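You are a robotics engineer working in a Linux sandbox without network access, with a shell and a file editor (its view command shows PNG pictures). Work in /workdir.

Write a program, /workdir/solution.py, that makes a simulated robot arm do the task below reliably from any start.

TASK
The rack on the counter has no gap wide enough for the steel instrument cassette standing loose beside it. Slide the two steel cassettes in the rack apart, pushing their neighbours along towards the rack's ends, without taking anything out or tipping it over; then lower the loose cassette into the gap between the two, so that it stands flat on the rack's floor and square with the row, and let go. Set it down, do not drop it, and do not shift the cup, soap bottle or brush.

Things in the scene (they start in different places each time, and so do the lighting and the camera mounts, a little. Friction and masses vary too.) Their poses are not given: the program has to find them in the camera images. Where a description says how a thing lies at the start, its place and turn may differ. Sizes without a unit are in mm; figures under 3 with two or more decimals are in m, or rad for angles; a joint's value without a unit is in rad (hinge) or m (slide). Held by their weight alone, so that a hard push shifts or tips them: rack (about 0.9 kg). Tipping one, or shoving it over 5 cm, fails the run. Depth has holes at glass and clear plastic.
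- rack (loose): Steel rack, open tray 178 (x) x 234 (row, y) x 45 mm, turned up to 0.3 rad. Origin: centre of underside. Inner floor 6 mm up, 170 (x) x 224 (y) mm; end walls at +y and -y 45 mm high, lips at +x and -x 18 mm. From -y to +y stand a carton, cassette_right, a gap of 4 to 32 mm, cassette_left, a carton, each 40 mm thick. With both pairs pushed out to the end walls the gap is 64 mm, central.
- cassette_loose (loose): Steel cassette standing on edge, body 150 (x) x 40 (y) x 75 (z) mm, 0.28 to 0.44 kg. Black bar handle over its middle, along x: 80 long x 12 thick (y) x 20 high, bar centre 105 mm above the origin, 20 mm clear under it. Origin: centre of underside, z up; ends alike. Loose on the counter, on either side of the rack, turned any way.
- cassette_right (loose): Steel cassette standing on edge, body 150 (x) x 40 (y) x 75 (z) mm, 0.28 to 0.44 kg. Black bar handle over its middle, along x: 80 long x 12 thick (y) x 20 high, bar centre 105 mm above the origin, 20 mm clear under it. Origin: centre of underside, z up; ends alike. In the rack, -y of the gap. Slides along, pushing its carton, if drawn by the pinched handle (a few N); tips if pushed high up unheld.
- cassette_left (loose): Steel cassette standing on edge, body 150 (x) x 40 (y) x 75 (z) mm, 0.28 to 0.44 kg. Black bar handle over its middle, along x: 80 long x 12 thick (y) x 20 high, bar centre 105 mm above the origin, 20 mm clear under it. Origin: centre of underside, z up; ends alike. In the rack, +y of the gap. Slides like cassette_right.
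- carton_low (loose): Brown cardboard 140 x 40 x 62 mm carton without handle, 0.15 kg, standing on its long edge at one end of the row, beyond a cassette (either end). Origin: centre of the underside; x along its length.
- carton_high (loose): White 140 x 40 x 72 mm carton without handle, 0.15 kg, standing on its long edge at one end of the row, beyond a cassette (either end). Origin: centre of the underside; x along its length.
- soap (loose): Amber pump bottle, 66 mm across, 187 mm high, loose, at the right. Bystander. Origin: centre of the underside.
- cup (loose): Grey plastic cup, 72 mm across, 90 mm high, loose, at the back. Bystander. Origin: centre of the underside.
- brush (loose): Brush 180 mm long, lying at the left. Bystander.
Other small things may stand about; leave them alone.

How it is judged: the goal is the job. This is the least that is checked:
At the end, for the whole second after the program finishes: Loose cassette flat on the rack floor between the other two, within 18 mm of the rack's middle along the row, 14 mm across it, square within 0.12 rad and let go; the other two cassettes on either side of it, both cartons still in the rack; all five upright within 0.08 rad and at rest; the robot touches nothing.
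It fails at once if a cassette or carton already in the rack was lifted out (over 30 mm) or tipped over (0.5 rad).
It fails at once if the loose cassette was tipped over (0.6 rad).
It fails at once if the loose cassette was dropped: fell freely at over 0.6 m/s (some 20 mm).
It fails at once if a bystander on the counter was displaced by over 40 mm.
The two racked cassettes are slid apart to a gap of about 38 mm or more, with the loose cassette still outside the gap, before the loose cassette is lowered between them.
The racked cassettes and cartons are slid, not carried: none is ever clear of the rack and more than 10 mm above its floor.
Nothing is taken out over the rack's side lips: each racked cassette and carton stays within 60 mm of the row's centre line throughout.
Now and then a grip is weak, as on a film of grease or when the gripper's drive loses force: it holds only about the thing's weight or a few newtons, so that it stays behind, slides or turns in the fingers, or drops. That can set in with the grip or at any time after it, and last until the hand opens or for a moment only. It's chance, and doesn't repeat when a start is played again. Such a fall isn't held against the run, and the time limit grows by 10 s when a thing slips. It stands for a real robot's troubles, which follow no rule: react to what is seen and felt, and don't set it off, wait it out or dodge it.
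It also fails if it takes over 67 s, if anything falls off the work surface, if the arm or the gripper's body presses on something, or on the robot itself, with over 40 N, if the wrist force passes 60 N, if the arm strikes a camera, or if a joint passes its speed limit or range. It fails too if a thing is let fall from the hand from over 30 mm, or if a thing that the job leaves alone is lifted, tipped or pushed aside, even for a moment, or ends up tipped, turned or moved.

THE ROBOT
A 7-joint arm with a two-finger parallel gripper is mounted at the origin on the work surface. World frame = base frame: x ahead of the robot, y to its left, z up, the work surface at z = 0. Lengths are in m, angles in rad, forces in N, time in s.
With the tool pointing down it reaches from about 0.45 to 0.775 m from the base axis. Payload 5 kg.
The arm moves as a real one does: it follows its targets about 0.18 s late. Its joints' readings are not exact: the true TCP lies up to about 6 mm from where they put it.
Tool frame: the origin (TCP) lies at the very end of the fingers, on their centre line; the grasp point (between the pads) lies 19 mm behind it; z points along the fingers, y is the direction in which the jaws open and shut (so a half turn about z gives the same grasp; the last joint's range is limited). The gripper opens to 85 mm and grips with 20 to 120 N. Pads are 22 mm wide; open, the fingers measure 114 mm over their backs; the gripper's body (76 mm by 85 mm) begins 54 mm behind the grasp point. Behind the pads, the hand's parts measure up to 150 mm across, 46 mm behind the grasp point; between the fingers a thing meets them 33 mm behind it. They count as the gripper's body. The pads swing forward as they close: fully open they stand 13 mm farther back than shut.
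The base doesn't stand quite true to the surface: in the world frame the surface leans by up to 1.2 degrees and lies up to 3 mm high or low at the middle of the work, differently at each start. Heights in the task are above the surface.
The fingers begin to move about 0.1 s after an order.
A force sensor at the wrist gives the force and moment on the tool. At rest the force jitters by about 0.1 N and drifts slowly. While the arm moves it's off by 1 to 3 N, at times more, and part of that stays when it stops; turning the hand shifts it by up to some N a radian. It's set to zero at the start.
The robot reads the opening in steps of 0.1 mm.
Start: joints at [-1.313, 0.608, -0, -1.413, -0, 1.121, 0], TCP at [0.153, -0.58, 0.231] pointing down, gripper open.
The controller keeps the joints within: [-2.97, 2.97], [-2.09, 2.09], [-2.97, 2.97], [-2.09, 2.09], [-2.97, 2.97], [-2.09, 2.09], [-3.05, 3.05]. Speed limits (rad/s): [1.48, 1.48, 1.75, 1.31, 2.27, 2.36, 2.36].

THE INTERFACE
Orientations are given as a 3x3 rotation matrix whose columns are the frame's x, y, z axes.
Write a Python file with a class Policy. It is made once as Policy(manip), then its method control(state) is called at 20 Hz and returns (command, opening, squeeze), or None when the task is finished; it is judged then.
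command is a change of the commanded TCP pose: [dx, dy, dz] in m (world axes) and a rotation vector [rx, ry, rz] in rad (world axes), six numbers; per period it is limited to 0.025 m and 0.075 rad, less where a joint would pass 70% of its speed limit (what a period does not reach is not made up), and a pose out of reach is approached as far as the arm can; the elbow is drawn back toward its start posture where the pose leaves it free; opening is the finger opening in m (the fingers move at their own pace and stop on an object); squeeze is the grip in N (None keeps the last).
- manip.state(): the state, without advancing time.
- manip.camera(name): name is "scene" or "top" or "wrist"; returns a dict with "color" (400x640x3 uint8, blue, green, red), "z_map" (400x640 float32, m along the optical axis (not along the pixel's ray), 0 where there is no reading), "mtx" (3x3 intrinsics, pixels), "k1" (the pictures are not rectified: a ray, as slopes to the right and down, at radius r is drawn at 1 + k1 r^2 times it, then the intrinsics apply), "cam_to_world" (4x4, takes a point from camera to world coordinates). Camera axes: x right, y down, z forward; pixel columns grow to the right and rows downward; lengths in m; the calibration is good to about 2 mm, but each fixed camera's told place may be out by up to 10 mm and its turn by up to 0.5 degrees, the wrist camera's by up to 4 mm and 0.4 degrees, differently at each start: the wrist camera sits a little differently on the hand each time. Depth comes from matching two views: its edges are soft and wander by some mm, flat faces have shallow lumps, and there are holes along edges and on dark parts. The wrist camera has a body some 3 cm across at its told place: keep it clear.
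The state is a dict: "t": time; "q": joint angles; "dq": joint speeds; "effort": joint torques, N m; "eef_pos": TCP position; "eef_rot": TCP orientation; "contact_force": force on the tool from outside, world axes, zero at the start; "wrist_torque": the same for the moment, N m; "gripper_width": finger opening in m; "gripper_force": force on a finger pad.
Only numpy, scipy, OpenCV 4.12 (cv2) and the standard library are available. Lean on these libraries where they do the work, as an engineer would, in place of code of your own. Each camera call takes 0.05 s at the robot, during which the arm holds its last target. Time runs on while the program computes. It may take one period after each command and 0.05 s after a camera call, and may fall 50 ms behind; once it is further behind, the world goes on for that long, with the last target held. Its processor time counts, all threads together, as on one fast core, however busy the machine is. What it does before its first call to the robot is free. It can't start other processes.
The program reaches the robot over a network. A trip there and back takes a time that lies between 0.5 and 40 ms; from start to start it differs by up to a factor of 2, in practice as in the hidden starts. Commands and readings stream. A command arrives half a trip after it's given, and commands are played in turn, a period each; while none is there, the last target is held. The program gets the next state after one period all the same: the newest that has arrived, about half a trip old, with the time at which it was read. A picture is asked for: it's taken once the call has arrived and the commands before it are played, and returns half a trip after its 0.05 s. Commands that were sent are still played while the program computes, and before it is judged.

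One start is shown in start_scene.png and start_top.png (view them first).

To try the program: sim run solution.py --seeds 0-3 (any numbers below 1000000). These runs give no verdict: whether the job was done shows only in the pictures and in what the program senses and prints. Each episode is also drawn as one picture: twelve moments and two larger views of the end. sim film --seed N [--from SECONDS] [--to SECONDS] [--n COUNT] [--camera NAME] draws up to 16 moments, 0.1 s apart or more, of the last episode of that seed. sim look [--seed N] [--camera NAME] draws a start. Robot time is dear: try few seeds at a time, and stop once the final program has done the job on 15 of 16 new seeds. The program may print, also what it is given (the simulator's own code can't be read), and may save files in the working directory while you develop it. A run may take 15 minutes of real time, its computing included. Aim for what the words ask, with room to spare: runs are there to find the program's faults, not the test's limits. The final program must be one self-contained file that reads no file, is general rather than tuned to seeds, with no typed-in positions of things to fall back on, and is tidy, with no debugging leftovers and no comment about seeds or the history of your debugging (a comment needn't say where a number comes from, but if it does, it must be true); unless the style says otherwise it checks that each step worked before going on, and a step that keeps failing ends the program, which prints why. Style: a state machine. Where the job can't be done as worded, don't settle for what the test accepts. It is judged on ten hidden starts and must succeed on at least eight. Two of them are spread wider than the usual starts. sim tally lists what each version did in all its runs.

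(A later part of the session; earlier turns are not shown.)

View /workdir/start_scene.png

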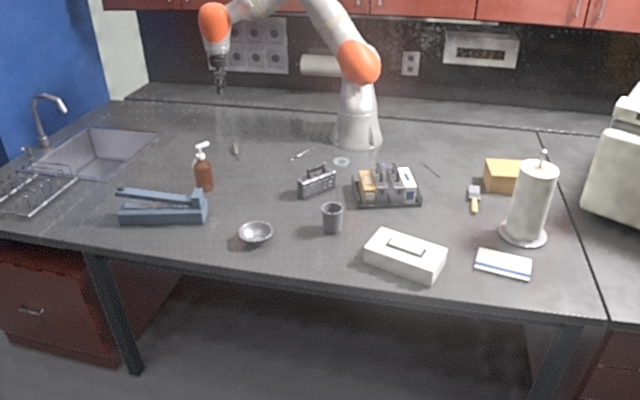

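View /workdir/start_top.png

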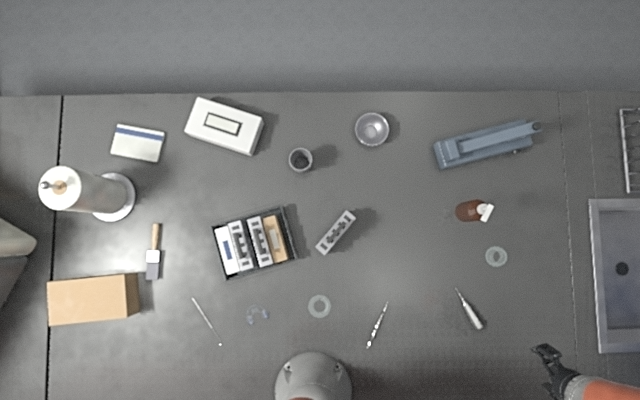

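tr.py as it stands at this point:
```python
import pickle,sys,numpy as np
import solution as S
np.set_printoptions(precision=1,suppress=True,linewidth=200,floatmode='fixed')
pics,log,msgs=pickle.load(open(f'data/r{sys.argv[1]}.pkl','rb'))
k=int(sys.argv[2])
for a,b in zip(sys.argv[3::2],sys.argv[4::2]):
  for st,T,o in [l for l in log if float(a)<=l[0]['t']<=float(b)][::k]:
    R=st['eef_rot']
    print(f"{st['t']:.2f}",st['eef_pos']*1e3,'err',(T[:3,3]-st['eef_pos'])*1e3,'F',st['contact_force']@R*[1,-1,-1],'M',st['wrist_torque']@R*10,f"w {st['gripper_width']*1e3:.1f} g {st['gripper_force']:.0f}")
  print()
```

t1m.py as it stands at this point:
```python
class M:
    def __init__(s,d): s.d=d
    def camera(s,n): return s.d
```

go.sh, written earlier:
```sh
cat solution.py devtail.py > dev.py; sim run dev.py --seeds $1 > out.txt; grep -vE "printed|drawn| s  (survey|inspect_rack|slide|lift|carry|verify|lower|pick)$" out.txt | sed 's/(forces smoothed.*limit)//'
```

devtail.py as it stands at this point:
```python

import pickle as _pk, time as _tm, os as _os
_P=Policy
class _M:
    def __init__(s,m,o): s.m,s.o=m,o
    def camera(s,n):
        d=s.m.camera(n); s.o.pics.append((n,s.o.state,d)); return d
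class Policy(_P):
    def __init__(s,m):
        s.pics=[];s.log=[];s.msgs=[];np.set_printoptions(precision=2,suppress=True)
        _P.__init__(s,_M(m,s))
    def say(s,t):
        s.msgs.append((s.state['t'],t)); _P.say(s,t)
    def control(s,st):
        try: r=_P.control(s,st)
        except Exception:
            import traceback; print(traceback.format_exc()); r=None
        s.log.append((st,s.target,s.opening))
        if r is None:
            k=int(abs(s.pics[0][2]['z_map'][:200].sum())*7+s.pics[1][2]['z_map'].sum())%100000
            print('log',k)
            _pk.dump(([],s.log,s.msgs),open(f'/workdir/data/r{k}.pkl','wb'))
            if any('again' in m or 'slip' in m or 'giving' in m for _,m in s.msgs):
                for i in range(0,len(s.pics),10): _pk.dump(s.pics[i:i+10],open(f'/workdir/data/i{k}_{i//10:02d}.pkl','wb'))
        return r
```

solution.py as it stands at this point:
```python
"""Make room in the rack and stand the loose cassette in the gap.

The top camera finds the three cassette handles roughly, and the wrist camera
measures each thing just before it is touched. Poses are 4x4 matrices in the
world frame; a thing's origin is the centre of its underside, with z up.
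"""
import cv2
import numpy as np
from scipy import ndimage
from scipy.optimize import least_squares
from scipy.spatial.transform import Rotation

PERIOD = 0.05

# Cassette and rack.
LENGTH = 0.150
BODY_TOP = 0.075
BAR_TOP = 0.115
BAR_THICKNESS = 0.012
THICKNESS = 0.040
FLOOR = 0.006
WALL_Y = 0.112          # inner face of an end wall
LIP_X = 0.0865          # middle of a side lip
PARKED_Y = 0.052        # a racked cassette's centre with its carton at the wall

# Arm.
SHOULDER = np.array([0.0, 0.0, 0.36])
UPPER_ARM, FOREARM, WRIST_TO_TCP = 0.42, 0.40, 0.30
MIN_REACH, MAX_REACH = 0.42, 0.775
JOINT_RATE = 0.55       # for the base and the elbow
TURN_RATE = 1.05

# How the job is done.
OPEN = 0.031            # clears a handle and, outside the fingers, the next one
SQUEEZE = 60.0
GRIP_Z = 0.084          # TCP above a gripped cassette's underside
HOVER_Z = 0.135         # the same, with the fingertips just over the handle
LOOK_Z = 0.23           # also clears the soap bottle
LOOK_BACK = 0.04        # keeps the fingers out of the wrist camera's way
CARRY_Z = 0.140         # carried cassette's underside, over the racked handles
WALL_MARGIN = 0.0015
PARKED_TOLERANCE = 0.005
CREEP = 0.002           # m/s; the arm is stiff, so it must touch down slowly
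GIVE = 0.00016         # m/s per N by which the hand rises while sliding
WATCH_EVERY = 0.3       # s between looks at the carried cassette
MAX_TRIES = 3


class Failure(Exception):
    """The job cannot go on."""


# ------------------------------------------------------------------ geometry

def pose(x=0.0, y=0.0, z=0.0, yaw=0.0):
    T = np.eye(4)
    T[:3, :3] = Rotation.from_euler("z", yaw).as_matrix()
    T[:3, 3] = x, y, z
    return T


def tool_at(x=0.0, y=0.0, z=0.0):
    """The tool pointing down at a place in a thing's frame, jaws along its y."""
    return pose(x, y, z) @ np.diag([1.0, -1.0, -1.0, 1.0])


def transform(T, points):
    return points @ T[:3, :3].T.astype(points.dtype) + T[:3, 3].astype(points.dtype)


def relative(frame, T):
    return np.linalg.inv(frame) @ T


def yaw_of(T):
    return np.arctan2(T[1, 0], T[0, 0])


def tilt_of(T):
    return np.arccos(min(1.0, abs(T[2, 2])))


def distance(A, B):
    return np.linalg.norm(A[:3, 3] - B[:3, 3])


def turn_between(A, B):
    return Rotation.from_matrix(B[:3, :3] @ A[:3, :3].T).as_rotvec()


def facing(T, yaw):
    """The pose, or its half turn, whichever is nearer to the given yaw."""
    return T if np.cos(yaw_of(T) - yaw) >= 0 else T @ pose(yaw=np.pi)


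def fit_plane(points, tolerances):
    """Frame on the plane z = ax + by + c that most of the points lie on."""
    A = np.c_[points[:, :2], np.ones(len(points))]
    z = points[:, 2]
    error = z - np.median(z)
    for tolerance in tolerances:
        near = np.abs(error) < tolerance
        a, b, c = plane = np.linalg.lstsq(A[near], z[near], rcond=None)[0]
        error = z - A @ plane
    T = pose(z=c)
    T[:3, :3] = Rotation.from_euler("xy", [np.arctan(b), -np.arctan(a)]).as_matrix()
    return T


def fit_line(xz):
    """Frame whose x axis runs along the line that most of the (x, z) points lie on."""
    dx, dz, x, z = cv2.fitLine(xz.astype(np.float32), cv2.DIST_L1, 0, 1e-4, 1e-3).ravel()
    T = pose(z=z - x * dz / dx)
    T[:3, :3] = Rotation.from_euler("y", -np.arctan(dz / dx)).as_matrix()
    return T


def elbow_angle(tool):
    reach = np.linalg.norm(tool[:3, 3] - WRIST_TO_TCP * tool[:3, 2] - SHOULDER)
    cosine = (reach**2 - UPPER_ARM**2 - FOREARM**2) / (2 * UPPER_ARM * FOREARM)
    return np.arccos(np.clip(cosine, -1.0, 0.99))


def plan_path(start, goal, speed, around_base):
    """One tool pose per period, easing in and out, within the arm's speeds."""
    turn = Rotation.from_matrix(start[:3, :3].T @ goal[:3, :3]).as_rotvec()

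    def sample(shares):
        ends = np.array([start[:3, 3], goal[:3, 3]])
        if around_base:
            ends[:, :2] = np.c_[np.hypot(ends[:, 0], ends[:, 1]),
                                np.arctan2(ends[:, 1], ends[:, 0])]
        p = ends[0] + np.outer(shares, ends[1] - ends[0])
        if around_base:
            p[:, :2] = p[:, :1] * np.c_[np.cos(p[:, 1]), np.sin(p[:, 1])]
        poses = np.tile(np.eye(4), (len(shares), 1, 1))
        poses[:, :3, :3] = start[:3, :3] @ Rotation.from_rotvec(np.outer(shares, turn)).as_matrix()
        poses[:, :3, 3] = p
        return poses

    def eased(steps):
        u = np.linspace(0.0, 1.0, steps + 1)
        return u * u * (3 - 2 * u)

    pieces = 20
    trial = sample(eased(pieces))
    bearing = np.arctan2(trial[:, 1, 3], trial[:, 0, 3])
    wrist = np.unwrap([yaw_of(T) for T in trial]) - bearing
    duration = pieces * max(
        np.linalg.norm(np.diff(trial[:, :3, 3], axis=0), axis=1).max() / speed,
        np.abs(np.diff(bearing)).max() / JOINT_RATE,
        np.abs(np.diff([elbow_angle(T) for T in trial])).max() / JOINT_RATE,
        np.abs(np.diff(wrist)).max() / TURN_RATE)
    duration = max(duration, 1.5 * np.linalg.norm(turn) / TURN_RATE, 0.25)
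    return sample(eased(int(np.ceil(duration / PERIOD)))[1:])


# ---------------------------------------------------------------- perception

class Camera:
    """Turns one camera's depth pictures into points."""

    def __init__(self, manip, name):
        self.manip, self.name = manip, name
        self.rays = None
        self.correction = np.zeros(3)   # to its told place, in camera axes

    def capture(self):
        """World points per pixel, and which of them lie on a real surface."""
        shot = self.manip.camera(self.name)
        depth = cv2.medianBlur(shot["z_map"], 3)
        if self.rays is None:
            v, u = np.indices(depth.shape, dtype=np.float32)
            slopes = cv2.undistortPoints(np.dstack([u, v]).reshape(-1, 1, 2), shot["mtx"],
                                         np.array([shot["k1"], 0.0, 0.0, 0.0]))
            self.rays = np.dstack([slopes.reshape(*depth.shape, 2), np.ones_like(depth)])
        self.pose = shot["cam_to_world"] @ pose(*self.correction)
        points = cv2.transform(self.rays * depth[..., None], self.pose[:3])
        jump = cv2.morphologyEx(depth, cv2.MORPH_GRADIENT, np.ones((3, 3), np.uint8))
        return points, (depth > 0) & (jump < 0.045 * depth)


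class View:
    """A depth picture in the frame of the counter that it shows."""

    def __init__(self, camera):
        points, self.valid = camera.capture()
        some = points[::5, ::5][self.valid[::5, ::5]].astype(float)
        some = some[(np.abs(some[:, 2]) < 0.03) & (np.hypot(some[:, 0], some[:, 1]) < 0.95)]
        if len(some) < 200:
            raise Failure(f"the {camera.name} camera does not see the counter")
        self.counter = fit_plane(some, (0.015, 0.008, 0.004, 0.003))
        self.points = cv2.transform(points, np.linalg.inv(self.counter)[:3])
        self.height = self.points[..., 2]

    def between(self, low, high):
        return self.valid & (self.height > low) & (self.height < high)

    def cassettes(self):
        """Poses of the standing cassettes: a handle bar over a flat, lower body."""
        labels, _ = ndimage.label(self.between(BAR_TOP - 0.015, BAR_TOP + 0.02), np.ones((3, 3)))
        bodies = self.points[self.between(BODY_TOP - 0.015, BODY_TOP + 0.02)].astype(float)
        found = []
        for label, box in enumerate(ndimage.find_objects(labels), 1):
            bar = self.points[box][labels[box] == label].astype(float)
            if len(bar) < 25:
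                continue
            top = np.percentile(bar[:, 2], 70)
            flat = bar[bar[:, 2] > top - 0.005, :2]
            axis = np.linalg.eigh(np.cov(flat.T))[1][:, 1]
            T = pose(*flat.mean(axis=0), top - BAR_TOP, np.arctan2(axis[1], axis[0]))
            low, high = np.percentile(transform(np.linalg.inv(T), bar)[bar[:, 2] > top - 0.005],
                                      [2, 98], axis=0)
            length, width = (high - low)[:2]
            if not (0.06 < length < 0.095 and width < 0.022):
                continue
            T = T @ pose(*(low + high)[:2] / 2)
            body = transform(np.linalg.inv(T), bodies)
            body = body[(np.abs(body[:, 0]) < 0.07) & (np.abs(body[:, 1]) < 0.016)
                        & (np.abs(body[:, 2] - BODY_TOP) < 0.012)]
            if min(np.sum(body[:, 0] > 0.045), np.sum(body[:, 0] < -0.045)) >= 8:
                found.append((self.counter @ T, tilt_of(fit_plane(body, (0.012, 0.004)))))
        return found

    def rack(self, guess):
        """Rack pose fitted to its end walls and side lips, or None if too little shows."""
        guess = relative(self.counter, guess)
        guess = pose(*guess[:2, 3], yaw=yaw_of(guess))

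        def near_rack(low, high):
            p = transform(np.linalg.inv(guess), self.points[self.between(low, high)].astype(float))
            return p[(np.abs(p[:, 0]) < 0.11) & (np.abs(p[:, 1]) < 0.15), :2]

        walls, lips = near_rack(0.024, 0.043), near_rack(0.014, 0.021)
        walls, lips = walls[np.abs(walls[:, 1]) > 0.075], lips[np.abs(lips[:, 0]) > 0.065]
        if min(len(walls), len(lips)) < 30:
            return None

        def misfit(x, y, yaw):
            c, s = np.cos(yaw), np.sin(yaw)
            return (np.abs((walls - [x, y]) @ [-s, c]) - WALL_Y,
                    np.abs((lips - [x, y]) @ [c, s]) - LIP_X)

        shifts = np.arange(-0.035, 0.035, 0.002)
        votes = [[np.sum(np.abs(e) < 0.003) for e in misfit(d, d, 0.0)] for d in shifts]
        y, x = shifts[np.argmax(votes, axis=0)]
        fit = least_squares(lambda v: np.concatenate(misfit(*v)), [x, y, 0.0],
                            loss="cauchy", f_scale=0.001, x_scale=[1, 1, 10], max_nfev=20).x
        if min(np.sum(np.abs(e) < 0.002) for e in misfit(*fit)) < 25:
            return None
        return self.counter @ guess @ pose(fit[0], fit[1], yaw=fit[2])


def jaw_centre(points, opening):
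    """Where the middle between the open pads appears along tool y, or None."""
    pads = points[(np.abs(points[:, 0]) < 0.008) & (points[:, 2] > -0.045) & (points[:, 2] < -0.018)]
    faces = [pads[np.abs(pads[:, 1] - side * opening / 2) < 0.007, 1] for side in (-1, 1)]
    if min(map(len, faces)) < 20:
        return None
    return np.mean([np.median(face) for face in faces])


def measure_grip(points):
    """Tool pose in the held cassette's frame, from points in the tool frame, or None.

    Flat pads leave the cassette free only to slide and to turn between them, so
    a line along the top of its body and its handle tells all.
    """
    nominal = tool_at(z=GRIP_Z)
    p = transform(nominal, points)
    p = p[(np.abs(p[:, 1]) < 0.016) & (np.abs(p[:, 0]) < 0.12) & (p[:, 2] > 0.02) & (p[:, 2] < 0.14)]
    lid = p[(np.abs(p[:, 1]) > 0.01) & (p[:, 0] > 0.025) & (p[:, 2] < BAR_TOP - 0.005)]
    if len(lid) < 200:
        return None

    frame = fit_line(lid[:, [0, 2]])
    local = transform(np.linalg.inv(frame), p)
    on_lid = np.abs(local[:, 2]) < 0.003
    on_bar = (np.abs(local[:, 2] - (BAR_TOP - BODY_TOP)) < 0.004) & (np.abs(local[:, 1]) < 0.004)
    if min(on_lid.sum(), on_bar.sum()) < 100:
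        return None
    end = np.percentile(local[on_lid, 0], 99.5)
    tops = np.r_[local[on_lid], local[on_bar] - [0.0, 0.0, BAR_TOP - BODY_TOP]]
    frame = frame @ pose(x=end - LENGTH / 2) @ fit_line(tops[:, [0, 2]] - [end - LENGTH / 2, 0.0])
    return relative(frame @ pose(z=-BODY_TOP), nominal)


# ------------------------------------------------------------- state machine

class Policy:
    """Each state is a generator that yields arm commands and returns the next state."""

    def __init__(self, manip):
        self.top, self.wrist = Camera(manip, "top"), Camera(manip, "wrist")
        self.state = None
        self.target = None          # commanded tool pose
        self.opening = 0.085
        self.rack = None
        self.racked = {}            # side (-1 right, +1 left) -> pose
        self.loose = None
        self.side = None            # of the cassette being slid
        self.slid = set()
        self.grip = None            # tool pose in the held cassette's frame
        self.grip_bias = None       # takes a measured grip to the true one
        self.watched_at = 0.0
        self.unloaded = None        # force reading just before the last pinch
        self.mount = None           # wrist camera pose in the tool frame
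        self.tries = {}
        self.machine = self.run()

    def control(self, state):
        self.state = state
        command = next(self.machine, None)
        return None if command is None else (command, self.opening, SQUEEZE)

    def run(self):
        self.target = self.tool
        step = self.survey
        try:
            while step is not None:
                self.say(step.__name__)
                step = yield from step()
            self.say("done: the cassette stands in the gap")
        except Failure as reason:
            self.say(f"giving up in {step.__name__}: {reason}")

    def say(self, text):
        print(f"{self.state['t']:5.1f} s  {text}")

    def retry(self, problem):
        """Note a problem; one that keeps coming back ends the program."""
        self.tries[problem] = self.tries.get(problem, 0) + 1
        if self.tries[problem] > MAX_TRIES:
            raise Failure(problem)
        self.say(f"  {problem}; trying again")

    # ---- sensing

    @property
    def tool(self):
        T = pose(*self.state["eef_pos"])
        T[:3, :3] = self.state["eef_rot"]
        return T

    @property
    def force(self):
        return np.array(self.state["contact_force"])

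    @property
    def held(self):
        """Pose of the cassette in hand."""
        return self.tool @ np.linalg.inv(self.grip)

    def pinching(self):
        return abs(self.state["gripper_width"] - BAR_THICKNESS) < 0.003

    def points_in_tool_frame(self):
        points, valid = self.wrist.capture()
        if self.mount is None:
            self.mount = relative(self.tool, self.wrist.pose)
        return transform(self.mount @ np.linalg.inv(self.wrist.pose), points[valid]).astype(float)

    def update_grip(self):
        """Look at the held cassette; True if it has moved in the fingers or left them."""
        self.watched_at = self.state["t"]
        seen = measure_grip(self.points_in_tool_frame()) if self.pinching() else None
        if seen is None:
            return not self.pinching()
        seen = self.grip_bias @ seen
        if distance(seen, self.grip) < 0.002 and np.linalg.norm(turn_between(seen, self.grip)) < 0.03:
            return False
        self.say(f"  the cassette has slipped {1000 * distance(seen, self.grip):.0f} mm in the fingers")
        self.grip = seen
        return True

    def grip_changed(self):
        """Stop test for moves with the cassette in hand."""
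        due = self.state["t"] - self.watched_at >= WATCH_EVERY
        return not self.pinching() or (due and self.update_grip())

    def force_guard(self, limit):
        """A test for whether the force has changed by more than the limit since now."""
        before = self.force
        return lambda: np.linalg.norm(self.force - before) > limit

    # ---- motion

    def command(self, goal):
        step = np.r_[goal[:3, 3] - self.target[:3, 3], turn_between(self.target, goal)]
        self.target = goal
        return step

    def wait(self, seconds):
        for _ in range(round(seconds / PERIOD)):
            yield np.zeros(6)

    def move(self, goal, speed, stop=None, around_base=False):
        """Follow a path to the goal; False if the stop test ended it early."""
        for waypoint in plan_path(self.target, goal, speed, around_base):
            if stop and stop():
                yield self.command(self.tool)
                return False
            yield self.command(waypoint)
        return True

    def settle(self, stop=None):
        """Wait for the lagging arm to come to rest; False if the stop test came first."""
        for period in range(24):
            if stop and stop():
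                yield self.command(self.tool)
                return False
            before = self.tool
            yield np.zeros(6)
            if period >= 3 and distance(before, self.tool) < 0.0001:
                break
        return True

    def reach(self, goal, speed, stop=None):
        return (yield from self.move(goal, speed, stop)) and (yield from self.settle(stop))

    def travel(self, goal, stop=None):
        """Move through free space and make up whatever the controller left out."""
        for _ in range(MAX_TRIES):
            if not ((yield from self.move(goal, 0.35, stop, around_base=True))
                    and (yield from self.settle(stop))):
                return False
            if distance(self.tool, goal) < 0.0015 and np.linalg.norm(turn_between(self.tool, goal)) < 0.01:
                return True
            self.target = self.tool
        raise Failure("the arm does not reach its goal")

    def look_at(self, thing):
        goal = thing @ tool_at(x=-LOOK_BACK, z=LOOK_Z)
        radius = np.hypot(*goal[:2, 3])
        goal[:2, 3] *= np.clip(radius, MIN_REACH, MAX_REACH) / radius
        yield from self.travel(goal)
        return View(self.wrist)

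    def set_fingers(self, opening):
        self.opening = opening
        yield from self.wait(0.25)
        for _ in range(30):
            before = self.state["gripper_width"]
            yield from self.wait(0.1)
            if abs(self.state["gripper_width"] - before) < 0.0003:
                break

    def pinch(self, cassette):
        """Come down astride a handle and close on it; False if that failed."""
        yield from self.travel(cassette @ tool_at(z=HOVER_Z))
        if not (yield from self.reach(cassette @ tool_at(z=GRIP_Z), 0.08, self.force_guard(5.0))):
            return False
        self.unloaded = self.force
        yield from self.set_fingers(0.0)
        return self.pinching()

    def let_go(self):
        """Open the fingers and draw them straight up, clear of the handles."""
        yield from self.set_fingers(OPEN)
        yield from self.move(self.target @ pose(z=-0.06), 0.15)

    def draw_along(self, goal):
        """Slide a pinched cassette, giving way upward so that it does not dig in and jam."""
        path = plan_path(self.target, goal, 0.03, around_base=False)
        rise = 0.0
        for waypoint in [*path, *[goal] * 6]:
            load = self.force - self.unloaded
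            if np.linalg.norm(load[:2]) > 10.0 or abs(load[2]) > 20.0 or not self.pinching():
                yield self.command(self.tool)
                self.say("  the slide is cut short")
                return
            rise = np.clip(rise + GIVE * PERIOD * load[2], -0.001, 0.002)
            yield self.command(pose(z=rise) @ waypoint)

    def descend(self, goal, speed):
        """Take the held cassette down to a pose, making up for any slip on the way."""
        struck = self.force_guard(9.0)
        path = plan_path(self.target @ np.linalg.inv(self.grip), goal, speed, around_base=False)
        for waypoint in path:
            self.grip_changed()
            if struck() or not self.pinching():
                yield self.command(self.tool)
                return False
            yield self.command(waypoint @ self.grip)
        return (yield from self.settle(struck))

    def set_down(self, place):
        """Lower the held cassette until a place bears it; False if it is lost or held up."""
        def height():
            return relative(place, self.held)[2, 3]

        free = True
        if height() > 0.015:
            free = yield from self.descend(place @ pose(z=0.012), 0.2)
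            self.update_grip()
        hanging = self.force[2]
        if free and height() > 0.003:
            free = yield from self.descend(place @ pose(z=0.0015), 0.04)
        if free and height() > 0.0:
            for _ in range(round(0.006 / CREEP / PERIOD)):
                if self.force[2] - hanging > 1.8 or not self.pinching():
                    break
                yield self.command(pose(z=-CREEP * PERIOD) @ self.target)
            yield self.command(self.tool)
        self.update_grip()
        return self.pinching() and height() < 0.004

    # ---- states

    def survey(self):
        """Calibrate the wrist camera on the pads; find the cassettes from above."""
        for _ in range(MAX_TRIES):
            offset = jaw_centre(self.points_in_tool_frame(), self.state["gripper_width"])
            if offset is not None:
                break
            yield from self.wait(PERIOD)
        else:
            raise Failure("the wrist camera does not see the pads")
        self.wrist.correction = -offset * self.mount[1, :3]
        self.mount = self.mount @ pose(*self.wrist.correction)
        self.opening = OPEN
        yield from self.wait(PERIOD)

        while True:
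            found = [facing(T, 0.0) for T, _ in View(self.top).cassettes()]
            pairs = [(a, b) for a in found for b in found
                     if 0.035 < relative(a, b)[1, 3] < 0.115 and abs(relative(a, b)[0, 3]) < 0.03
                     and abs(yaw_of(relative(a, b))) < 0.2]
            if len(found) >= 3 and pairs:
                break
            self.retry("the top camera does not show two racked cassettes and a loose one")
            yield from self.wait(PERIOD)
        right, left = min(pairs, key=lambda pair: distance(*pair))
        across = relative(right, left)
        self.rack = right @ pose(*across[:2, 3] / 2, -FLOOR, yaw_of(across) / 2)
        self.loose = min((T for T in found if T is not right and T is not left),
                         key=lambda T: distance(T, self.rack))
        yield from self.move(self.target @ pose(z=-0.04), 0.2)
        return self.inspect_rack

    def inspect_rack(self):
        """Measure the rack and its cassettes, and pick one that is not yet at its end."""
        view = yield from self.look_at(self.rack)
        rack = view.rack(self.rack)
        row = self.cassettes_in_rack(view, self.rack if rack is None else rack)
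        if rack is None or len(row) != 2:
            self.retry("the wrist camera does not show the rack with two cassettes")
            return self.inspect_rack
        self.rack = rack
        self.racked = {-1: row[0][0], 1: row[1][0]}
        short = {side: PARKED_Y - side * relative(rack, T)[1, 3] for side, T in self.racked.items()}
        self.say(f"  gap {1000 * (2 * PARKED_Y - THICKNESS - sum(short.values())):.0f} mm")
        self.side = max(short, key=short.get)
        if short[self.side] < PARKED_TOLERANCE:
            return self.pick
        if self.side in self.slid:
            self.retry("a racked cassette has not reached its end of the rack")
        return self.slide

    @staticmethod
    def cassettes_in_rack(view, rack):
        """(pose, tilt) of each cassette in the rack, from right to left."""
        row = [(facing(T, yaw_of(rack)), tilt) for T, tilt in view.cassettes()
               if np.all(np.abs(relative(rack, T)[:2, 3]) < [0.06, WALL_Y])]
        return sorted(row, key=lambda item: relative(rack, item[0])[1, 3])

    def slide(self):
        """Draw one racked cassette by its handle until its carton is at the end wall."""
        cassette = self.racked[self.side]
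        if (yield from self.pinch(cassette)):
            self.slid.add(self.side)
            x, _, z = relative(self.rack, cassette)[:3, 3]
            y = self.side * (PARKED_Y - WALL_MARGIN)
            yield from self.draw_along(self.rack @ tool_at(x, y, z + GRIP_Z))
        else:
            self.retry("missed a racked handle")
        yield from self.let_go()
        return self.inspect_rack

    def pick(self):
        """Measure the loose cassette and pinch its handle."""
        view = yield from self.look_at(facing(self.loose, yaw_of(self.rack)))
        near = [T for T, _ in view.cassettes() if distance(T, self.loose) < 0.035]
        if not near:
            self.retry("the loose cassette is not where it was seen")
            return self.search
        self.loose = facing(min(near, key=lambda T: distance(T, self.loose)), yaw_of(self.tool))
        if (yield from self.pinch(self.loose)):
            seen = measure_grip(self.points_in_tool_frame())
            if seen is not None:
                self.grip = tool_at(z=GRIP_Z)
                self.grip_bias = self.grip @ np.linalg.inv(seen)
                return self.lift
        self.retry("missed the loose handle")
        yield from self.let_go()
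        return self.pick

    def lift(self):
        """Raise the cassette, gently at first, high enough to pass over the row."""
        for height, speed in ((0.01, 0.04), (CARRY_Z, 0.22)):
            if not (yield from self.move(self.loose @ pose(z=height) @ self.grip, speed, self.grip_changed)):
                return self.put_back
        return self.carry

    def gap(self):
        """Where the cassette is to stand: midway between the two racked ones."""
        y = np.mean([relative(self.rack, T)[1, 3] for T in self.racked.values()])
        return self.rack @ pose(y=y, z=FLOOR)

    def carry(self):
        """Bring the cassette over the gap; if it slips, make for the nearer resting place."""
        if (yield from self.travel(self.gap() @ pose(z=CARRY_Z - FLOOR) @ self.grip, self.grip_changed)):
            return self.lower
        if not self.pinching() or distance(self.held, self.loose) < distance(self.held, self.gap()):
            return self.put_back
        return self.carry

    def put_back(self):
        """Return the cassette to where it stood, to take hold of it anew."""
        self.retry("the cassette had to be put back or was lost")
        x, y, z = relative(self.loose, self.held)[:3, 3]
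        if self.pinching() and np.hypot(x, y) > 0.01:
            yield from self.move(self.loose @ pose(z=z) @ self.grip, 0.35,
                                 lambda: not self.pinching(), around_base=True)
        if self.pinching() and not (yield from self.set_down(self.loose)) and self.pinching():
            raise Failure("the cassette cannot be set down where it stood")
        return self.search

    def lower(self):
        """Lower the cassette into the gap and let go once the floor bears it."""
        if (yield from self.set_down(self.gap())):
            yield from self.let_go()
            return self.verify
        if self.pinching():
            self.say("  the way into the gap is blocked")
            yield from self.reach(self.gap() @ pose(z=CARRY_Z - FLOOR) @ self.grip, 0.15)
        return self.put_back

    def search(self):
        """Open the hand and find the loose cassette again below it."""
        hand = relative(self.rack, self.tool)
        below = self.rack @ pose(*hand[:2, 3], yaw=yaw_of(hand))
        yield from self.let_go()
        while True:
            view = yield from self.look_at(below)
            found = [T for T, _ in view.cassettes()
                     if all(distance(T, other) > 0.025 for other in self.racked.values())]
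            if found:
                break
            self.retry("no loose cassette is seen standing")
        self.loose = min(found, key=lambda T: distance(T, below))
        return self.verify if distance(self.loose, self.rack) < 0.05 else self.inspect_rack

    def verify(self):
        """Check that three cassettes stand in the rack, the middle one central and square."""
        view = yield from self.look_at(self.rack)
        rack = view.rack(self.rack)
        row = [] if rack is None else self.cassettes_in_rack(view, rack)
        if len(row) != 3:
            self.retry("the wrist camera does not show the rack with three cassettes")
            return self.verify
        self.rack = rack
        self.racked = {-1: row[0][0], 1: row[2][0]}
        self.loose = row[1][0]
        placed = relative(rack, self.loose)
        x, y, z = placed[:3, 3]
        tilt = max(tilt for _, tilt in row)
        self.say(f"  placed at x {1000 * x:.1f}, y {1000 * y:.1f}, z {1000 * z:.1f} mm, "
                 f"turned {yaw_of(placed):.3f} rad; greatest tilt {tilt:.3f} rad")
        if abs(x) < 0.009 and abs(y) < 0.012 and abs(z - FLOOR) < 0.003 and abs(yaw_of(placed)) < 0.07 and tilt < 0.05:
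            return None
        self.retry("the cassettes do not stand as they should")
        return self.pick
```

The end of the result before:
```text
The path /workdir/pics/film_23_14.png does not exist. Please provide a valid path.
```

```bash
cd /workdir; python3 tr.py 50614 4 29.3 39; ls pics; python3 - <<'E'
import pickle,glob,numpy as np
for f in glob.glob('/workdir/data/r*.pkl'):
    _,log,m=pickle.load(open(f,'rb'))
    w=[(round(s['t'],2),round(s['gripper_force'])) for i,(s,T,o) in enumerate(log) if o==0 and i>10 and log[i-9][2]==0 and s['gripper_force']<52]
    print(f,w[:3],w[-1:],len(w))
E
```

View /workdir/pics/part_0_14.png

```text
29.32 [ 503.7 -240.5  229.5] err [ 0.1 -0.1  0.1] F [ 0.6  0.4 -3.1] M [0.4 0.3 0.1] w 11.0 g 58
29.61 [ 503.7 -240.6  229.3] err [ 0.1 -0.0 -0.6] F [ 0.3  0.6 -3.3] M [ 0.3  0.3 -0.1] w 11.0 g 58
29.81 [ 503.7 -240.6  228.7] err [ 0.1 -0.0 -1.9] F [ 0.5  0.9 -3.2] M [ 0.2  0.2 -0.1] w 11.0 g 58
30.09 [ 503.6 -240.6  226.9] err [ 0.1 -0.1 -3.0] F [ 0.7  0.4 -3.3] M [0.1 0.3 0.1] w 11.0 g 58
30.37 [ 503.6 -240.6  224.0] err [ 0.0 -0.1 -3.8] F [ 0.2  0.2 -3.2] M [ 0.2  0.3 -0.0] w 11.0 g 58
30.65 [ 503.5 -240.7  219.9] err [ 0.1 -0.1 -4.1] F [ 0.4 -0.1 -2.8] M [0.2 0.3 0.0] w 11.0 g 58
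30.93 [ 503.5 -240.7  214.8] err [ 0.0 -0.1 -4.3] F [-0.3 -0.1 -3.5] M [ 0.2  0.3 -0.0] w 11.0 g 58
31.13 [ 503.4 -240.7  211.3] err [-0.0 -0.1 -6.6] F [ 0.6  0.4 -2.9] M [ 0.2  0.2 -0.1] w 11.0 g 58
31.41 [ 503.4 -240.8  205.4] err [-0.0 -0.1 -6.9] F [ 0.4  0.9 -2.4] M [ 0.3  0.2 -0.0] w 11.0 g 58
31.68 [ 503.3 -240.8  198.8] err [-0.0 -0.1 -7.0] F [ 0.4  0.5 -2.8] M [0.2 0.5 0.1] w 11.0 g 58
31.97 [ 503.1 -240.9  191.4] err [ 0.0 -0.1 -6.5] F [ 0.3  0.1 -2.7] M [ 0.1  0.3 -0.0] w 11.0 g 58
32.25 [ 503.0 -240.9  183.7] err [ 0.0 -0.1 -6.0] F [ 0.6 -0.3 -3.2] M [0.1 0.2 0.0] w 11.0 g 58
32.45 [ 503.0 -241.0  178.8] err [-0.0 -0.1 -8.4] F [ 0.9  0.9 -3.4] M [0.2 0.3 0.0] w 11.0 g 58
32.73 [ 502.9 -241.1  171.3] err [-0.0 -0.1 -8.2] F [ 0.9  0.3 -3.3] M [0.2 0.3 0.1] w 11.0 g 58
33.01 [ 502.8 -241.1  163.4] err [-0.0 -0.1 -7.5] F [ 0.2  0.9 -2.7] M [ 0.2  0.2 -0.0] w 11.0 g 58
33.29 [ 502.6 -241.2  155.4] err [ 0.0 -0.1 -6.6] F [ 0.6  0.6 -3.7] M [0.4 0.3 0.0] w 11.0 g 58
33.57 [ 502.6 -241.2  147.9] err [ 0.0 -0.1 -5.9] F [ 0.7  0.5 -3.0] M [ 0.2  0.2 -0.2] w 11.0 g 58
33.77 [ 502.5 -241.3  143.1] err [-0.0 -0.1 -7.6] F [ 0.1 -0.2 -2.9] M [0.2 0.0 0.1] w 11.0 g 58
34.05 [ 502.4 -241.4  136.2] err [-0.0 -0.1 -6.8] F [ 0.4  0.3 -3.4] M [ 0.2  0.2 -0.1] w 11.0 g 58
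34.33 [ 502.3 -241.4  129.7] err [ 0.0 -0.1 -5.7] F [ 0.4  0.6 -2.5] M [ 0.3  0.1 -0.1] w 11.0 g 58
34.61 [ 502.2 -241.5  123.8] err [ 0.1 -0.1 -4.6] F [ 0.5  0.9 -3.2] M [0.2 0.3 0.0] w 11.0 g 58
34.88 [ 502.2 -241.5  118.6] err [ 0.1 -0.1 -3.5] F [-0.2  0.6 -3.1] M [ 0.2  0.1 -0.0] w 11.0 g 58
35.08 [ 502.1 -241.5  115.7] err [ 0.0 -0.1 -3.9] F [ 0.2 -0.4 -3.1] M [ 0.0  0.2 -0.1] w 11.0 g 58
35.37 [ 502.1 -241.6  112.1] err [ 0.1 -0.0 -2.7] F [ 0.6 -0.0 -3.2] M [-0.0  0.2 -0.2] w 11.0 g 58
35.65 [ 502.0 -241.6  109.4] err [ 0.1 -0.1 -1.5] F [ 0.2  0.4 -3.1] M [0.2 0.3 0.1] w 11.0 g 58
35.92 [ 502.0 -241.6  107.9] err [ 0.1 -0.0 -0.3] F [ 0.3  0.5 -3.1] M [ 0.2  0.4 -0.1] w 11.0 g 58
36.12 [ 502.0 -241.6  107.6] err [ 0.1 -0.0 -0.4] F [ 0.3  0.4 -3.1] M [0.1 0.3 0.0] w 11.0 g 58
36.41 [ 502.0 -241.6  106.9] err [-0.0 -0.1 -6.5] F [ 0.8  0.8 -3.1] M [ 0.3  0.2 -0.1] w 11.0 g 58
36.69 [ 501.9 -241.7  100.7] err [ 0.1 -0.1 -3.6] F [ 0.4  0.4 -3.1] M [ 0.3  0.3 -0.2] w 11.0 g 58
36.89 [ 501.9 -241.7   97.6] err [ 0.1 -0.0 -0.5] F [ 0.1  0.5 -3.8] M [0.6 0.2 0.0] w 11.0 g 58
37.09 [ 501.9 -241.7   97.1] err [ 0.1 -0.0 -0.2] F [ 0.2  0.5 -3.3] M [0.4 0.1 0.0] w 11.0 g 58
37.29 [ 501.9 -241.7   96.9] err [ 0.1 -0.0 -0.4] F [ 0.3  0.5 -3.1] M [0.3 0.3 0.0] w 11.0 g 58
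37.49 [ 501.9 -241.7   96.5] err [ 0.1 -0.0 -0.4] F [ 0.6  0.4 -3.4] M [ 0.3  0.2 -0.1] w 11.0 g 58
37.69 [ 501.9 -241.7   96.1] err [ 0.1 -0.0 -0.4] F [ 0.4  0.6 -3.1] M [ 0.1  0.4 -0.3] w 11.0 g 58
37.97 [ 501.9 -241.7   95.9] err [0.0 0.0 0.0] F [-0.5  0.1  1.8] M [ 0.4 -1.2 -0.2] w 11.0 g 59
38.17 [ 501.9 -241.7   95.9] err [0.0 0.0 0.0] F [0.4 0.3 0.1] M [ 0.2  0.2 -0.1] w 28.0 g 0
38.37 [ 501.9 -241.7   96.0] err [0.0 0.0 1.2] F [ 0.4  0.3 -0.1] M [ 0.1  0.3 -0.1] w 31.0 g 0
38.57 [ 501.8 -241.7   97.5] err [ 0.4  0.1 21.0] F [ 0.6  0.3 -1.2] M [0.4 0.4 0.1] w 31.0 g 0
38.77 [ 502.1 -241.5  113.9] err [ 0.5  0.3 32.7] F [ 0.7  0.6 -0.2] M [0.3 0.2 0.1] w 31.0 g 0
38.97 [ 502.7 -241.4  139.7] err [-1.6  0.4 19.7] F [ 0.6  0.2 -0.0] M [ 0.3  0.2 -0.1] w 31.0 g 0

film_11_0.png
film_11_1.png
film_11_2.png
film_14_0.png
film_14_1.png
film_14_2.png
film_20_3.png
film_20_4.png
film_20_5.png
film_20_6.png
film_20_7.png
film_20_8.png
film_21_4.png
film_22_4.png
film_30_10.png
film_30_11.png
film_30_12.png
film_30_13.png
film_30_14.png
film_30_15.png
film_30_16.png
film_30_9.png
part_0_14.png
/workdir/data/r52686.pkl [] [] 0
/workdir/data/r47376.pkl [(6.54, 13), (6.59, 9), (6.64, 9)] [(23.12, 19)] 49
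/workdir/data/r50614.pkl [] [] 0
/workdir/data/r49565.pkl [] [] 0
/workdir/data/r53971.pkl [] [] 0
/workdir/data/r49182.pkl [] [] 0
/workdir/data/r52252.pkl [] [] 0
/workdir/data/r71450.pkl [] [] 0
/workdir/data/r52994.pkl [] [] 0
/workdir/data/r67194.pkl [(7.12, 30), (7.17, 24), (7.22, 23)] [(8.57, 23)] 30
/workdir/data/r56847.pkl [] [] 0
/workdir/data/r63041.pkl [(14.56, 15), (14.61, 10), (14.66, 10)] [(15.76, 10)] 25
```

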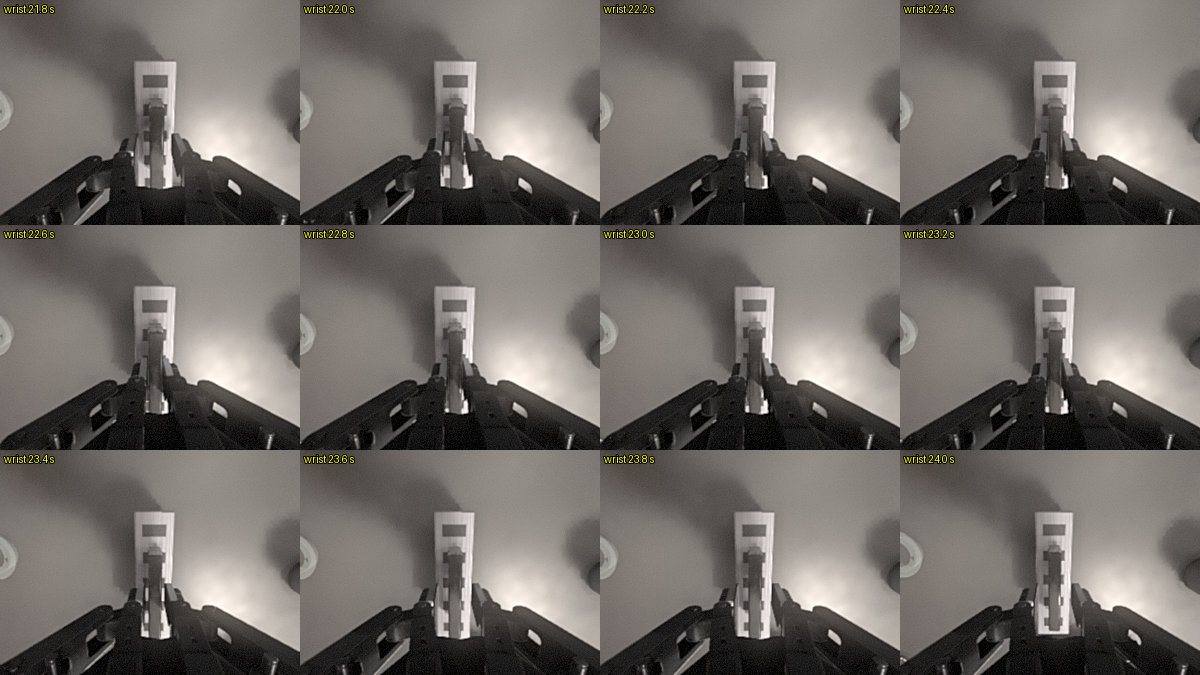

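```bash
cd /workdir; cat > ed.py <<'E'
s=open('solution.py').read()
def rep(a,b):
    global s
    assert s.count(a)==1,a
    s=s.replace(a,b)
def between(a,b,new):
    global s
    i=s.index(a);j=s.index(b,i);s=s[:i]+new+s[j:]
rep("SQUEEZE = 60.0","SQUEEZE, MAX_SQUEEZE = 60.0, 120.0")
rep("WATCH_EVERY = 0.3  ","WATCH_EVERY = 0.4  ")
rep("(command, self.opening, SQUEEZE)","(command, self.opening, self.squeeze)")
rep("        self.opening = 0.085\n","        self.opening, self.squeeze = 0.085, SQUEEZE\n")
rep("        self.unloaded = self.force\n","        self.unloaded, self.squeeze = self.force, SQUEEZE\n")
between("    def grip_changed(","    def force_guard(",'''    def grip_weakened(self):
        """True when the pad force first falls off, which is answered by squeezing harder."""
        if self.squeeze == MAX_SQUEEZE or self.state["gripper_force"] > 0.7 * SQUEEZE:
            return False
        self.say("  the grip has gone weak")
        self.squeeze = MAX_SQUEEZE
        return True

    def grip_changed(self):
        """Watch the carried cassette; True if the hold has just weakened, slipped or gone."""
        due = self.state["t"] - self.watched_at >= WATCH_EVERY
        return not self.pinching() or self.grip_weakened() or (due and self.update_grip())

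''')
rep('''        path = plan_path(self.target @ np.linalg.inv(self.grip), goal, speed, around_base=False)
        for waypoint in path:
''','''        path = plan_path(self.target, goal @ self.grip, speed, around_base=False)
        for waypoint in path @ np.linalg.inv(self.grip):
''')
rep('''            load = self.force - self.unloaded
''','''            self.grip_weakened()
            load = self.force - self.unloaded
''')
between("        if (yield from self.travel(self.gap()","    def put_back(",'''        def turn_back():
            return not self.pinching() or distance(self.held, self.loose) < distance(self.held, over_gap)

        def trouble():
            return self.grip_changed() and (turn_back() or distance(self.grip, planned_grip) > 0.008)

        over_gap, planned_grip = self.gap() @ pose(z=CARRY_Z - FLOOR), self.grip
        if (yield from self.travel(over_gap @ planned_grip, trouble)):
            return self.lower
        return self.put_back if turn_back() else self.carry

''')
open('solution.py','w').write(s)
E
python3 ed.py
cat > inj.py <<'E'

_Q=Policy
class Policy(_Q):
    def control(s,st):
        t0=[t for t,m in s.msgs if m=='carry']
        if len(t0)==1 and st['t']>t0[0]+0.9 and s.opening==0 and not any(m=='search' for t,m in s.msgs):
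            st=dict(st,gripper_force=20.0)
        return _Q.control(s,st)
E
cat solution.py devtail.py inj.py > dev2.py; sim run dev2.py --seeds 16;  bash go.sh 17-24
```

```text
seed 16: ran (52.64 s)
  peaks (forces smoothed over 0.04 s; joint_speed as a share of its limit): {'wrist_N': 5.86, 'joint_speed': 0.43}
  printed:
      0.0 s  survey
      0.5 s  inspect_rack
      3.2 s    gap 28 mm
      3.2 s  slide
      6.3 s    the grip has gone weak
      8.5 s  inspect_rack
      9.5 s    gap 45 mm
      9.5 s  slide
     14.7 s  inspect_rack
     15.7 s    gap 59 mm
     15.7 s  pick
     22.6 s  lift
     24.3 s  carry
     25.3 s    the grip has gone weak
     25.3 s  put_back
     25.3 s    the cassette had to be put back or was lost; trying again
     29.0 s  search
     31.1 s  inspect_rack
     35.1 s    gap 59 mm
     35.1 s  pick
     40.8 s  lift
     42.5 s  carry
     45.7 s  lower
     50.2 s  verify
     51.2 s    placed at x -0.4, y -0.2, z 5.8 mm, turned 0.002 rad; greatest tilt 0.003 rad
     51.2 s  done: the cassette stands in the gap
    log 50614
seed 16 drawn, picture: /workdir/pics/film_31_16.png
1 run
seed 17: ran (39.17 s)
  peaks : {'wrist_N': 6.28, 'joint_speed': 0.41}
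      4.5 s    gap 25 mm
     10.8 s    gap 44 mm
     17.0 s    gap 60 mm
     17.0 s    a racked cassette has not reached its end of the rack; trying again
     24.2 s    gap 60 mm
     37.8 s    placed at x -0.8, y -1.7, z 6.0 mm, turned 0.002 rad; greatest tilt 0.005 rad
     37.8 s  done: the cassette stands in the gap
    log 53837
seed 18: ran (34.6 s)
  peaks : {'wrist_N': 6.04, 'joint_speed': 0.42}
      4.3 s    gap 26 mm
     10.7 s    gap 45 mm
     16.9 s    gap 60 mm
     33.2 s    placed at x -1.8, y -0.9, z 5.9 mm, turned 0.000 rad; greatest tilt 0.006 rad
     33.2 s  done: the cassette stands in the gap
    log 56970
seed 19: ran (33.29 s)
  peaks : {'wrist_N': 11.85, 'joint_speed': 0.36}
      3.9 s    gap 14 mm
     10.7 s    gap 42 mm
     16.9 s    gap 60 mm
     31.9 s    placed at x 0.6, y 0.1, z 6.2 mm, turned 0.001 rad; greatest tilt 0.006 rad
     31.9 s  done: the cassette stands in the gap
    log 70069
seed 20: ran (32.35 s)
  peaks : {'wrist_N': 6.34, 'joint_speed': 0.45}
      3.0 s    gap 14 mm
      9.8 s    gap 42 mm
     16.1 s    gap 59 mm
     31.0 s    placed at x -0.6, y 1.5, z 5.7 mm, turned 0.001 rad; greatest tilt 0.003 rad
     31.0 s  done: the cassette stands in the gap
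    log 49598
seed 21: ran (34.4 s)
  peaks : {'wrist_N': 6.4, 'joint_speed': 0.42}
      3.1 s    gap 25 mm
      9.3 s    gap 43 mm
     15.5 s    gap 60 mm
     33.0 s    placed at x -1.0, y -0.1, z 5.9 mm, turned -0.008 rad; greatest tilt 0.009 rad
     33.0 s  done: the cassette stands in the gap
    log 40012
seed 22: ran (33.43 s)
  peaks : {'wrist_N': 5.34, 'joint_speed': 0.41}
      3.8 s    gap 12 mm
     10.5 s    gap 37 mm
     17.0 s    gap 60 mm
     32.0 s    placed at x -1.1, y 0.9, z 6.0 mm, turned -0.005 rad; greatest tilt 0.006 rad
     32.0 s  done: the cassette stands in the gap
    log 42221
seed 23: ran (35.18 s)
  peaks : {'wrist_N': 12.29, 'joint_speed': 0.45}
      5.5 s    gap 16 mm
      9.0 s    the grip has gone weak
     12.0 s    gap 38 mm
     18.3 s    gap 59 mm
     33.8 s    placed at x -1.1, y -1.8, z 5.9 mm, turned -0.010 rad; greatest tilt 0.007 rad
     33.8 s  done: the cassette stands in the gap
    log 47142
seed 24: ran (32.93 s)
  peaks : {'wrist_N': 6.35, 'joint_speed': 0.45}
      4.1 s    gap 18 mm
     10.8 s    gap 42 mm
     17.1 s    gap 60 mm
     31.5 s    placed at x -0.9, y 0.8, z 5.9 mm, turned 0.002 rad; greatest tilt 0.007 rad
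     31.5 s  done: the cassette stands in the gap
    log 66622
8 run
```

```bash
cd /workdir; cat > t3.py <<'E'
import pickle,glob,sys,numpy as np,cv2
import solution as S
from t1m import M
np.set_printoptions(precision=1,suppress=True)
ims=[]
for k in sys.argv[1:]:
  pics=sum([pickle.load(open(f,'rb')) for f in sorted(glob.glob(f'data/i{k}_*'))],[])
  g=None
  for n,st,d in pics[2:]:
    if st['gripper_width']<.02: continue
    V=S.View(S.Camera(M(d),n));c=V.cassettes()
    if g is None:
        c=sorted(c,key=lambda a:np.linalg.norm(a[0][:2,3]-st['eef_pos'][:2]))
        g=S.facing(c[0][0],0).copy();g[:3,3]=(c[0][0][:3,3]+c[1][0][:3,3])/2
    if np.linalg.norm(g[:2,3]-st['eef_pos'][:2])>.1: continue
    r=V.rack(g)
    if r is None: print('none');continue
    if g[2,3]!=r[2,3] and 'r0' not in dir(): r0=r
    g=r
    print(k,round(st['t'],1),r[:3,3]*1e3,round(S.yaw_of(r),3),[S.relative(r,T)[:2,3]*1e3 for T,_ in S.Policy.cassettes_in_rack(V,r)])
    if k==sys.argv[1]:
        im=np.zeros((440,600,3),'u1')
        for lo,hi,col in((.06,.085,(70,70,70)),(.014,.021,(255,100,0)),(.024,.043,(0,255,255))):
            p=S.transform(S.relative(r,V.counter),V.points[V.between(lo,hi)].astype(float))*2000
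            p=p[(abs(p[:,0])<219)&(abs(p[:,1])<299)];im[(220-p[:,0]).astype(int),(300-p[:,1]).astype(int)]=col
        cv2.rectangle(im,(76,47),(524,393),(0,0,120));ims.append(im)
cv2.imwrite('a.png',np.hstack(ims[:3]))
E
python3 t3.py 53837 47376 56847 50614; python3 tr.py 47142 2 8.6 11; python3 - <<'E'
import pickle,numpy as np
for k in (70069,47142):
    _,log,m=pickle.load(open(f'/workdir/data/r{k}.pkl','rb'))
    print([(round(s['t'],2),s['contact_force'].round(1)) for s,_,_ in log if np.linalg.norm(s['contact_force'])>9])
E
```

View /workdir/a.png

```text
53837 4.5 [558.6 -15.8   1.6] -0.088 [array([ -3.7, -31.5]), array([ 3.6, 33.8])]
53837 10.8 [558.4 -16.2   1.5] -0.088 [array([ -3.4, -50.6]), array([ 4.2, 33.8])]
53837 17.0 [555.4 -50.6   1.1] -0.083 [array([ -3.8, -16. ]), array([ 4.5, 83.7])]
53837 24.2 [555.5 -50.3   0.9] -0.085 [array([ -3.6, -49.9]), array([ 4.9, 49.9])]
53837 37.8 [555.9 -49.7   0.9] -0.088 [array([ -3.9, -50.6]), array([-0.8, -1.7]), array([ 4.4, 49.2])]
47376 3.5 [ 610.2 -231.1    0.9] 0.209 [array([  0.9, -24.6]), array([ 1.7, 27.8])]
47376 10.2 [ 609.9 -231.6    0.9] 0.207 [array([  0.6, -48. ]), array([ 1.6, 27.8])]
47376 16.6 [ 609.7 -231.4    0.8] 0.212 [array([  0.7, -48.3]), array([ 2.3, 50.1])]
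47376 28.1 [ 609.4 -231.5    0.8] 0.21 [array([  0.5, -48.4]), array([ 2.2, 50. ])]
47376 45.6 [ 609.6 -231.2    0.8] 0.21 [array([  0.6, -48.4]), array([-2.4,  1.4]), array([ 1.9, 50. ])]
56847 5.7 [462.3 191.6  -1.7] -0.252 [array([  0.8, -22.6]), array([ 2.3, 36. ])]
56847 12.5 [462.2 191.7  -1.8] -0.254 [array([  1.1, -50. ]), array([ 2.4, 35.6])]
56847 18.1 [462.3 191.3  -1.8] -0.252 [array([  1.3, -49.8]), array([ 2.1, 40.3])]
56847 23.6 [462.6 191.4  -1.8] -0.25 [array([  0.1, -50.1]), array([ 2.3, 43.7])]
56847 29.4 [462.4 191.5  -1.8] -0.249 [array([  1., -50.]), array([ 2.8, 50. ])]
56847 46.4 [462.8 191.6  -1.8] -0.25 [array([  0.2, -50.1]), array([-0.8, -0.4]), array([ 2.1, 49.8])]
50614 3.2 [ 501.  -241.3    5.7] -0.098 [array([  2.9, -32.6]), array([ 1.6, 35.2])]
50614 9.5 [ 500.8 -241.8    5.6] -0.095 [array([  2. , -49.5]), array([ 1.4, 35.4])]
50614 15.7 [ 500.8 -241.7    5.6] -0.095 [array([  2.5, -49.7]), array([ 1.7, 49.5])]
50614 35.1 [ 500.9 -241.7    5.7] -0.096 [array([  2.5, -49.8]), array([ 2. , 49.7])]
50614 51.2 [ 501.  -241.9    5.6] -0.095 [array([  1.9, -49.6]), array([-0.4, -0.2]), array([ 1.5, 49.7])]
8.60 [470.3 181.1  91.7] err [ 0.6  2.4 -0.0] F [-0.9 -1.2  2.2] M [-3.8  0.1 -0.4] w 11.0 g 60
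8.70 [470.4 181.8  91.7] err [ 0.9  3.8 -0.0] F [-1.0 -0.9  1.6] M [-3.4 -0.0 -0.3] w 11.0 g 60
8.80 [470.7 183.0  91.7] err [ 1.2  5.0 -0.0] F [-1.0 -1.1  0.7] M [-3.1 -0.0 -0.3] w 11.0 g 60
8.90 [471.2 184.9  91.7] err [ 1.4  5.9 -0.1] F [-0.9 -1.7  3.2] M [-4.9 -0.2 -0.5] w 11.0 g 61
9.00 [471.7 187.1  91.7] err [ 1.6  6.5 -0.1] F [-0.2 -1.2  0.2] M [-4.0  0.1 -0.3] w 11.5 g 33
9.10 [472.3 189.7  91.6] err [ 1.7  6.8 -0.1] F [-0.4 -1.4  1.3] M [-3.8  0.1 -0.3] w 11.5 g 30
9.20 [473.0 192.4  91.6] err [ 1.6  6.6 -0.1] F [-0.9 -0.9  1.5] M [-4.2  0.1 -0.3] w 11.5 g 30
9.30 [473.7 195.2  91.6] err [ 1.5  6.2 -0.1] F [-0.7 -1.6  1.9] M [-4.2  0.1 -0.4] w 11.5 g 30
9.40 [474.3 197.8  91.5] err [ 1.3  5.4 -0.1] F [-0.7 -1.3  1.3] M [-4.1  0.1 -0.5] w 11.5 g 30
9.50 [475.0 200.1  91.7] err [ 0.9  4.2 -0.2] F [-2.4 -4.7  7.1] M [-10.3  -1.7  -0.3] w 9.9 g 117
9.60 [475.5 202.1  91.7] err [ 0.5  2.7 -0.0] F [-1.1 -2.6  8.8] M [-8.4  0.2 -0.3] w 9.9 g 118
9.70 [475.8 203.5  91.7] err [0.2 1.3 0.1] F [-1.1 -2.0  6.2] M [-6.9  0.3 -0.4] w 9.9 g 118
9.80 [476.0 204.2  91.7] err [0.1 0.6 0.1] F [-0.6 -1.5  2.7] M [-4.6  0.7 -0.4] w 9.9 g 117
9.90 [476.0 204.5  91.7] err [0.0 0.3 0.1] F [-0.8 -0.7 -0.5] M [-2.8  0.8 -0.2] w 9.9 g 117
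10.00 [476.0 204.6  91.7] err [0.1 0.2 0.1] F [-0.7 -0.1 -2.3] M [-1.7  0.7 -0.2] w 9.9 g 117
10.10 [475.9 204.7  91.7] err [0.1 0.1 0.1] F [-0.7  0.6 -0.0] M [ 0.1  0.0 -0.4] w 13.4 g 0
10.20 [476.0 204.8  91.8] err [0.0 0.0 0.0] F [-1.0  0.7  0.3] M [ 0.1  0.0 -0.2] w 28.1 g 0
10.30 [476.0 204.8  91.8] err [-0.0  0.0 -0.0] F [-1.0  0.6  0.1] M [-0.0  0.0 -0.3] w 31.0 g 0
10.40 [476.0 204.8  91.8] err [0.0 0.0 1.2] F [-0.9  0.6  0.1] M [-0.1  0.1 -0.4] w 31.0 g 0
10.50 [476.0 204.8  91.9] err [0.1 0.2 9.3] F [-0.9  0.7 -0.1] M [ 0.3  0.2 -0.4] w 31.0 g 0
10.60 [475.9 204.8  93.7] err [ 0.2  0.4 20.7] F [-0.4  0.7 -1.3] M [ 0.1 -0.2 -0.3] w 31.0 g 0
10.70 [476.0 204.9 100.0] err [ 0.2  0.5 29.2] F [-1.2  0.3 -0.2] M [ 0.0  0.1 -0.3] w 31.0 g 0
10.80 [476.1 205.1 110.8] err [ 0.1  0.5 31.6] F [-1.3  1.7 -2.0] M [ 0.0  0.1 -0.3] w 31.0 g 0
10.90 [476.3 205.3 123.9] err [-0.0  0.4 26.7] F [-0.8  1.2 -0.8] M [-0.1  0.0 -0.3] w 31.0 g 0
11.00 [476.4 205.6 136.5] err [-1.8 -1.2 18.0] F [-1.0  0.7  1.1] M [-0.1  0.1 -0.1] w 31.0 g 0

[(29.85, array([-3.6, -0.4, 10.5]))]
[(9.55, array([-2. , -2.7,  8.8])), (9.6, array([-1.7, -2.1,  8.9]))]
```

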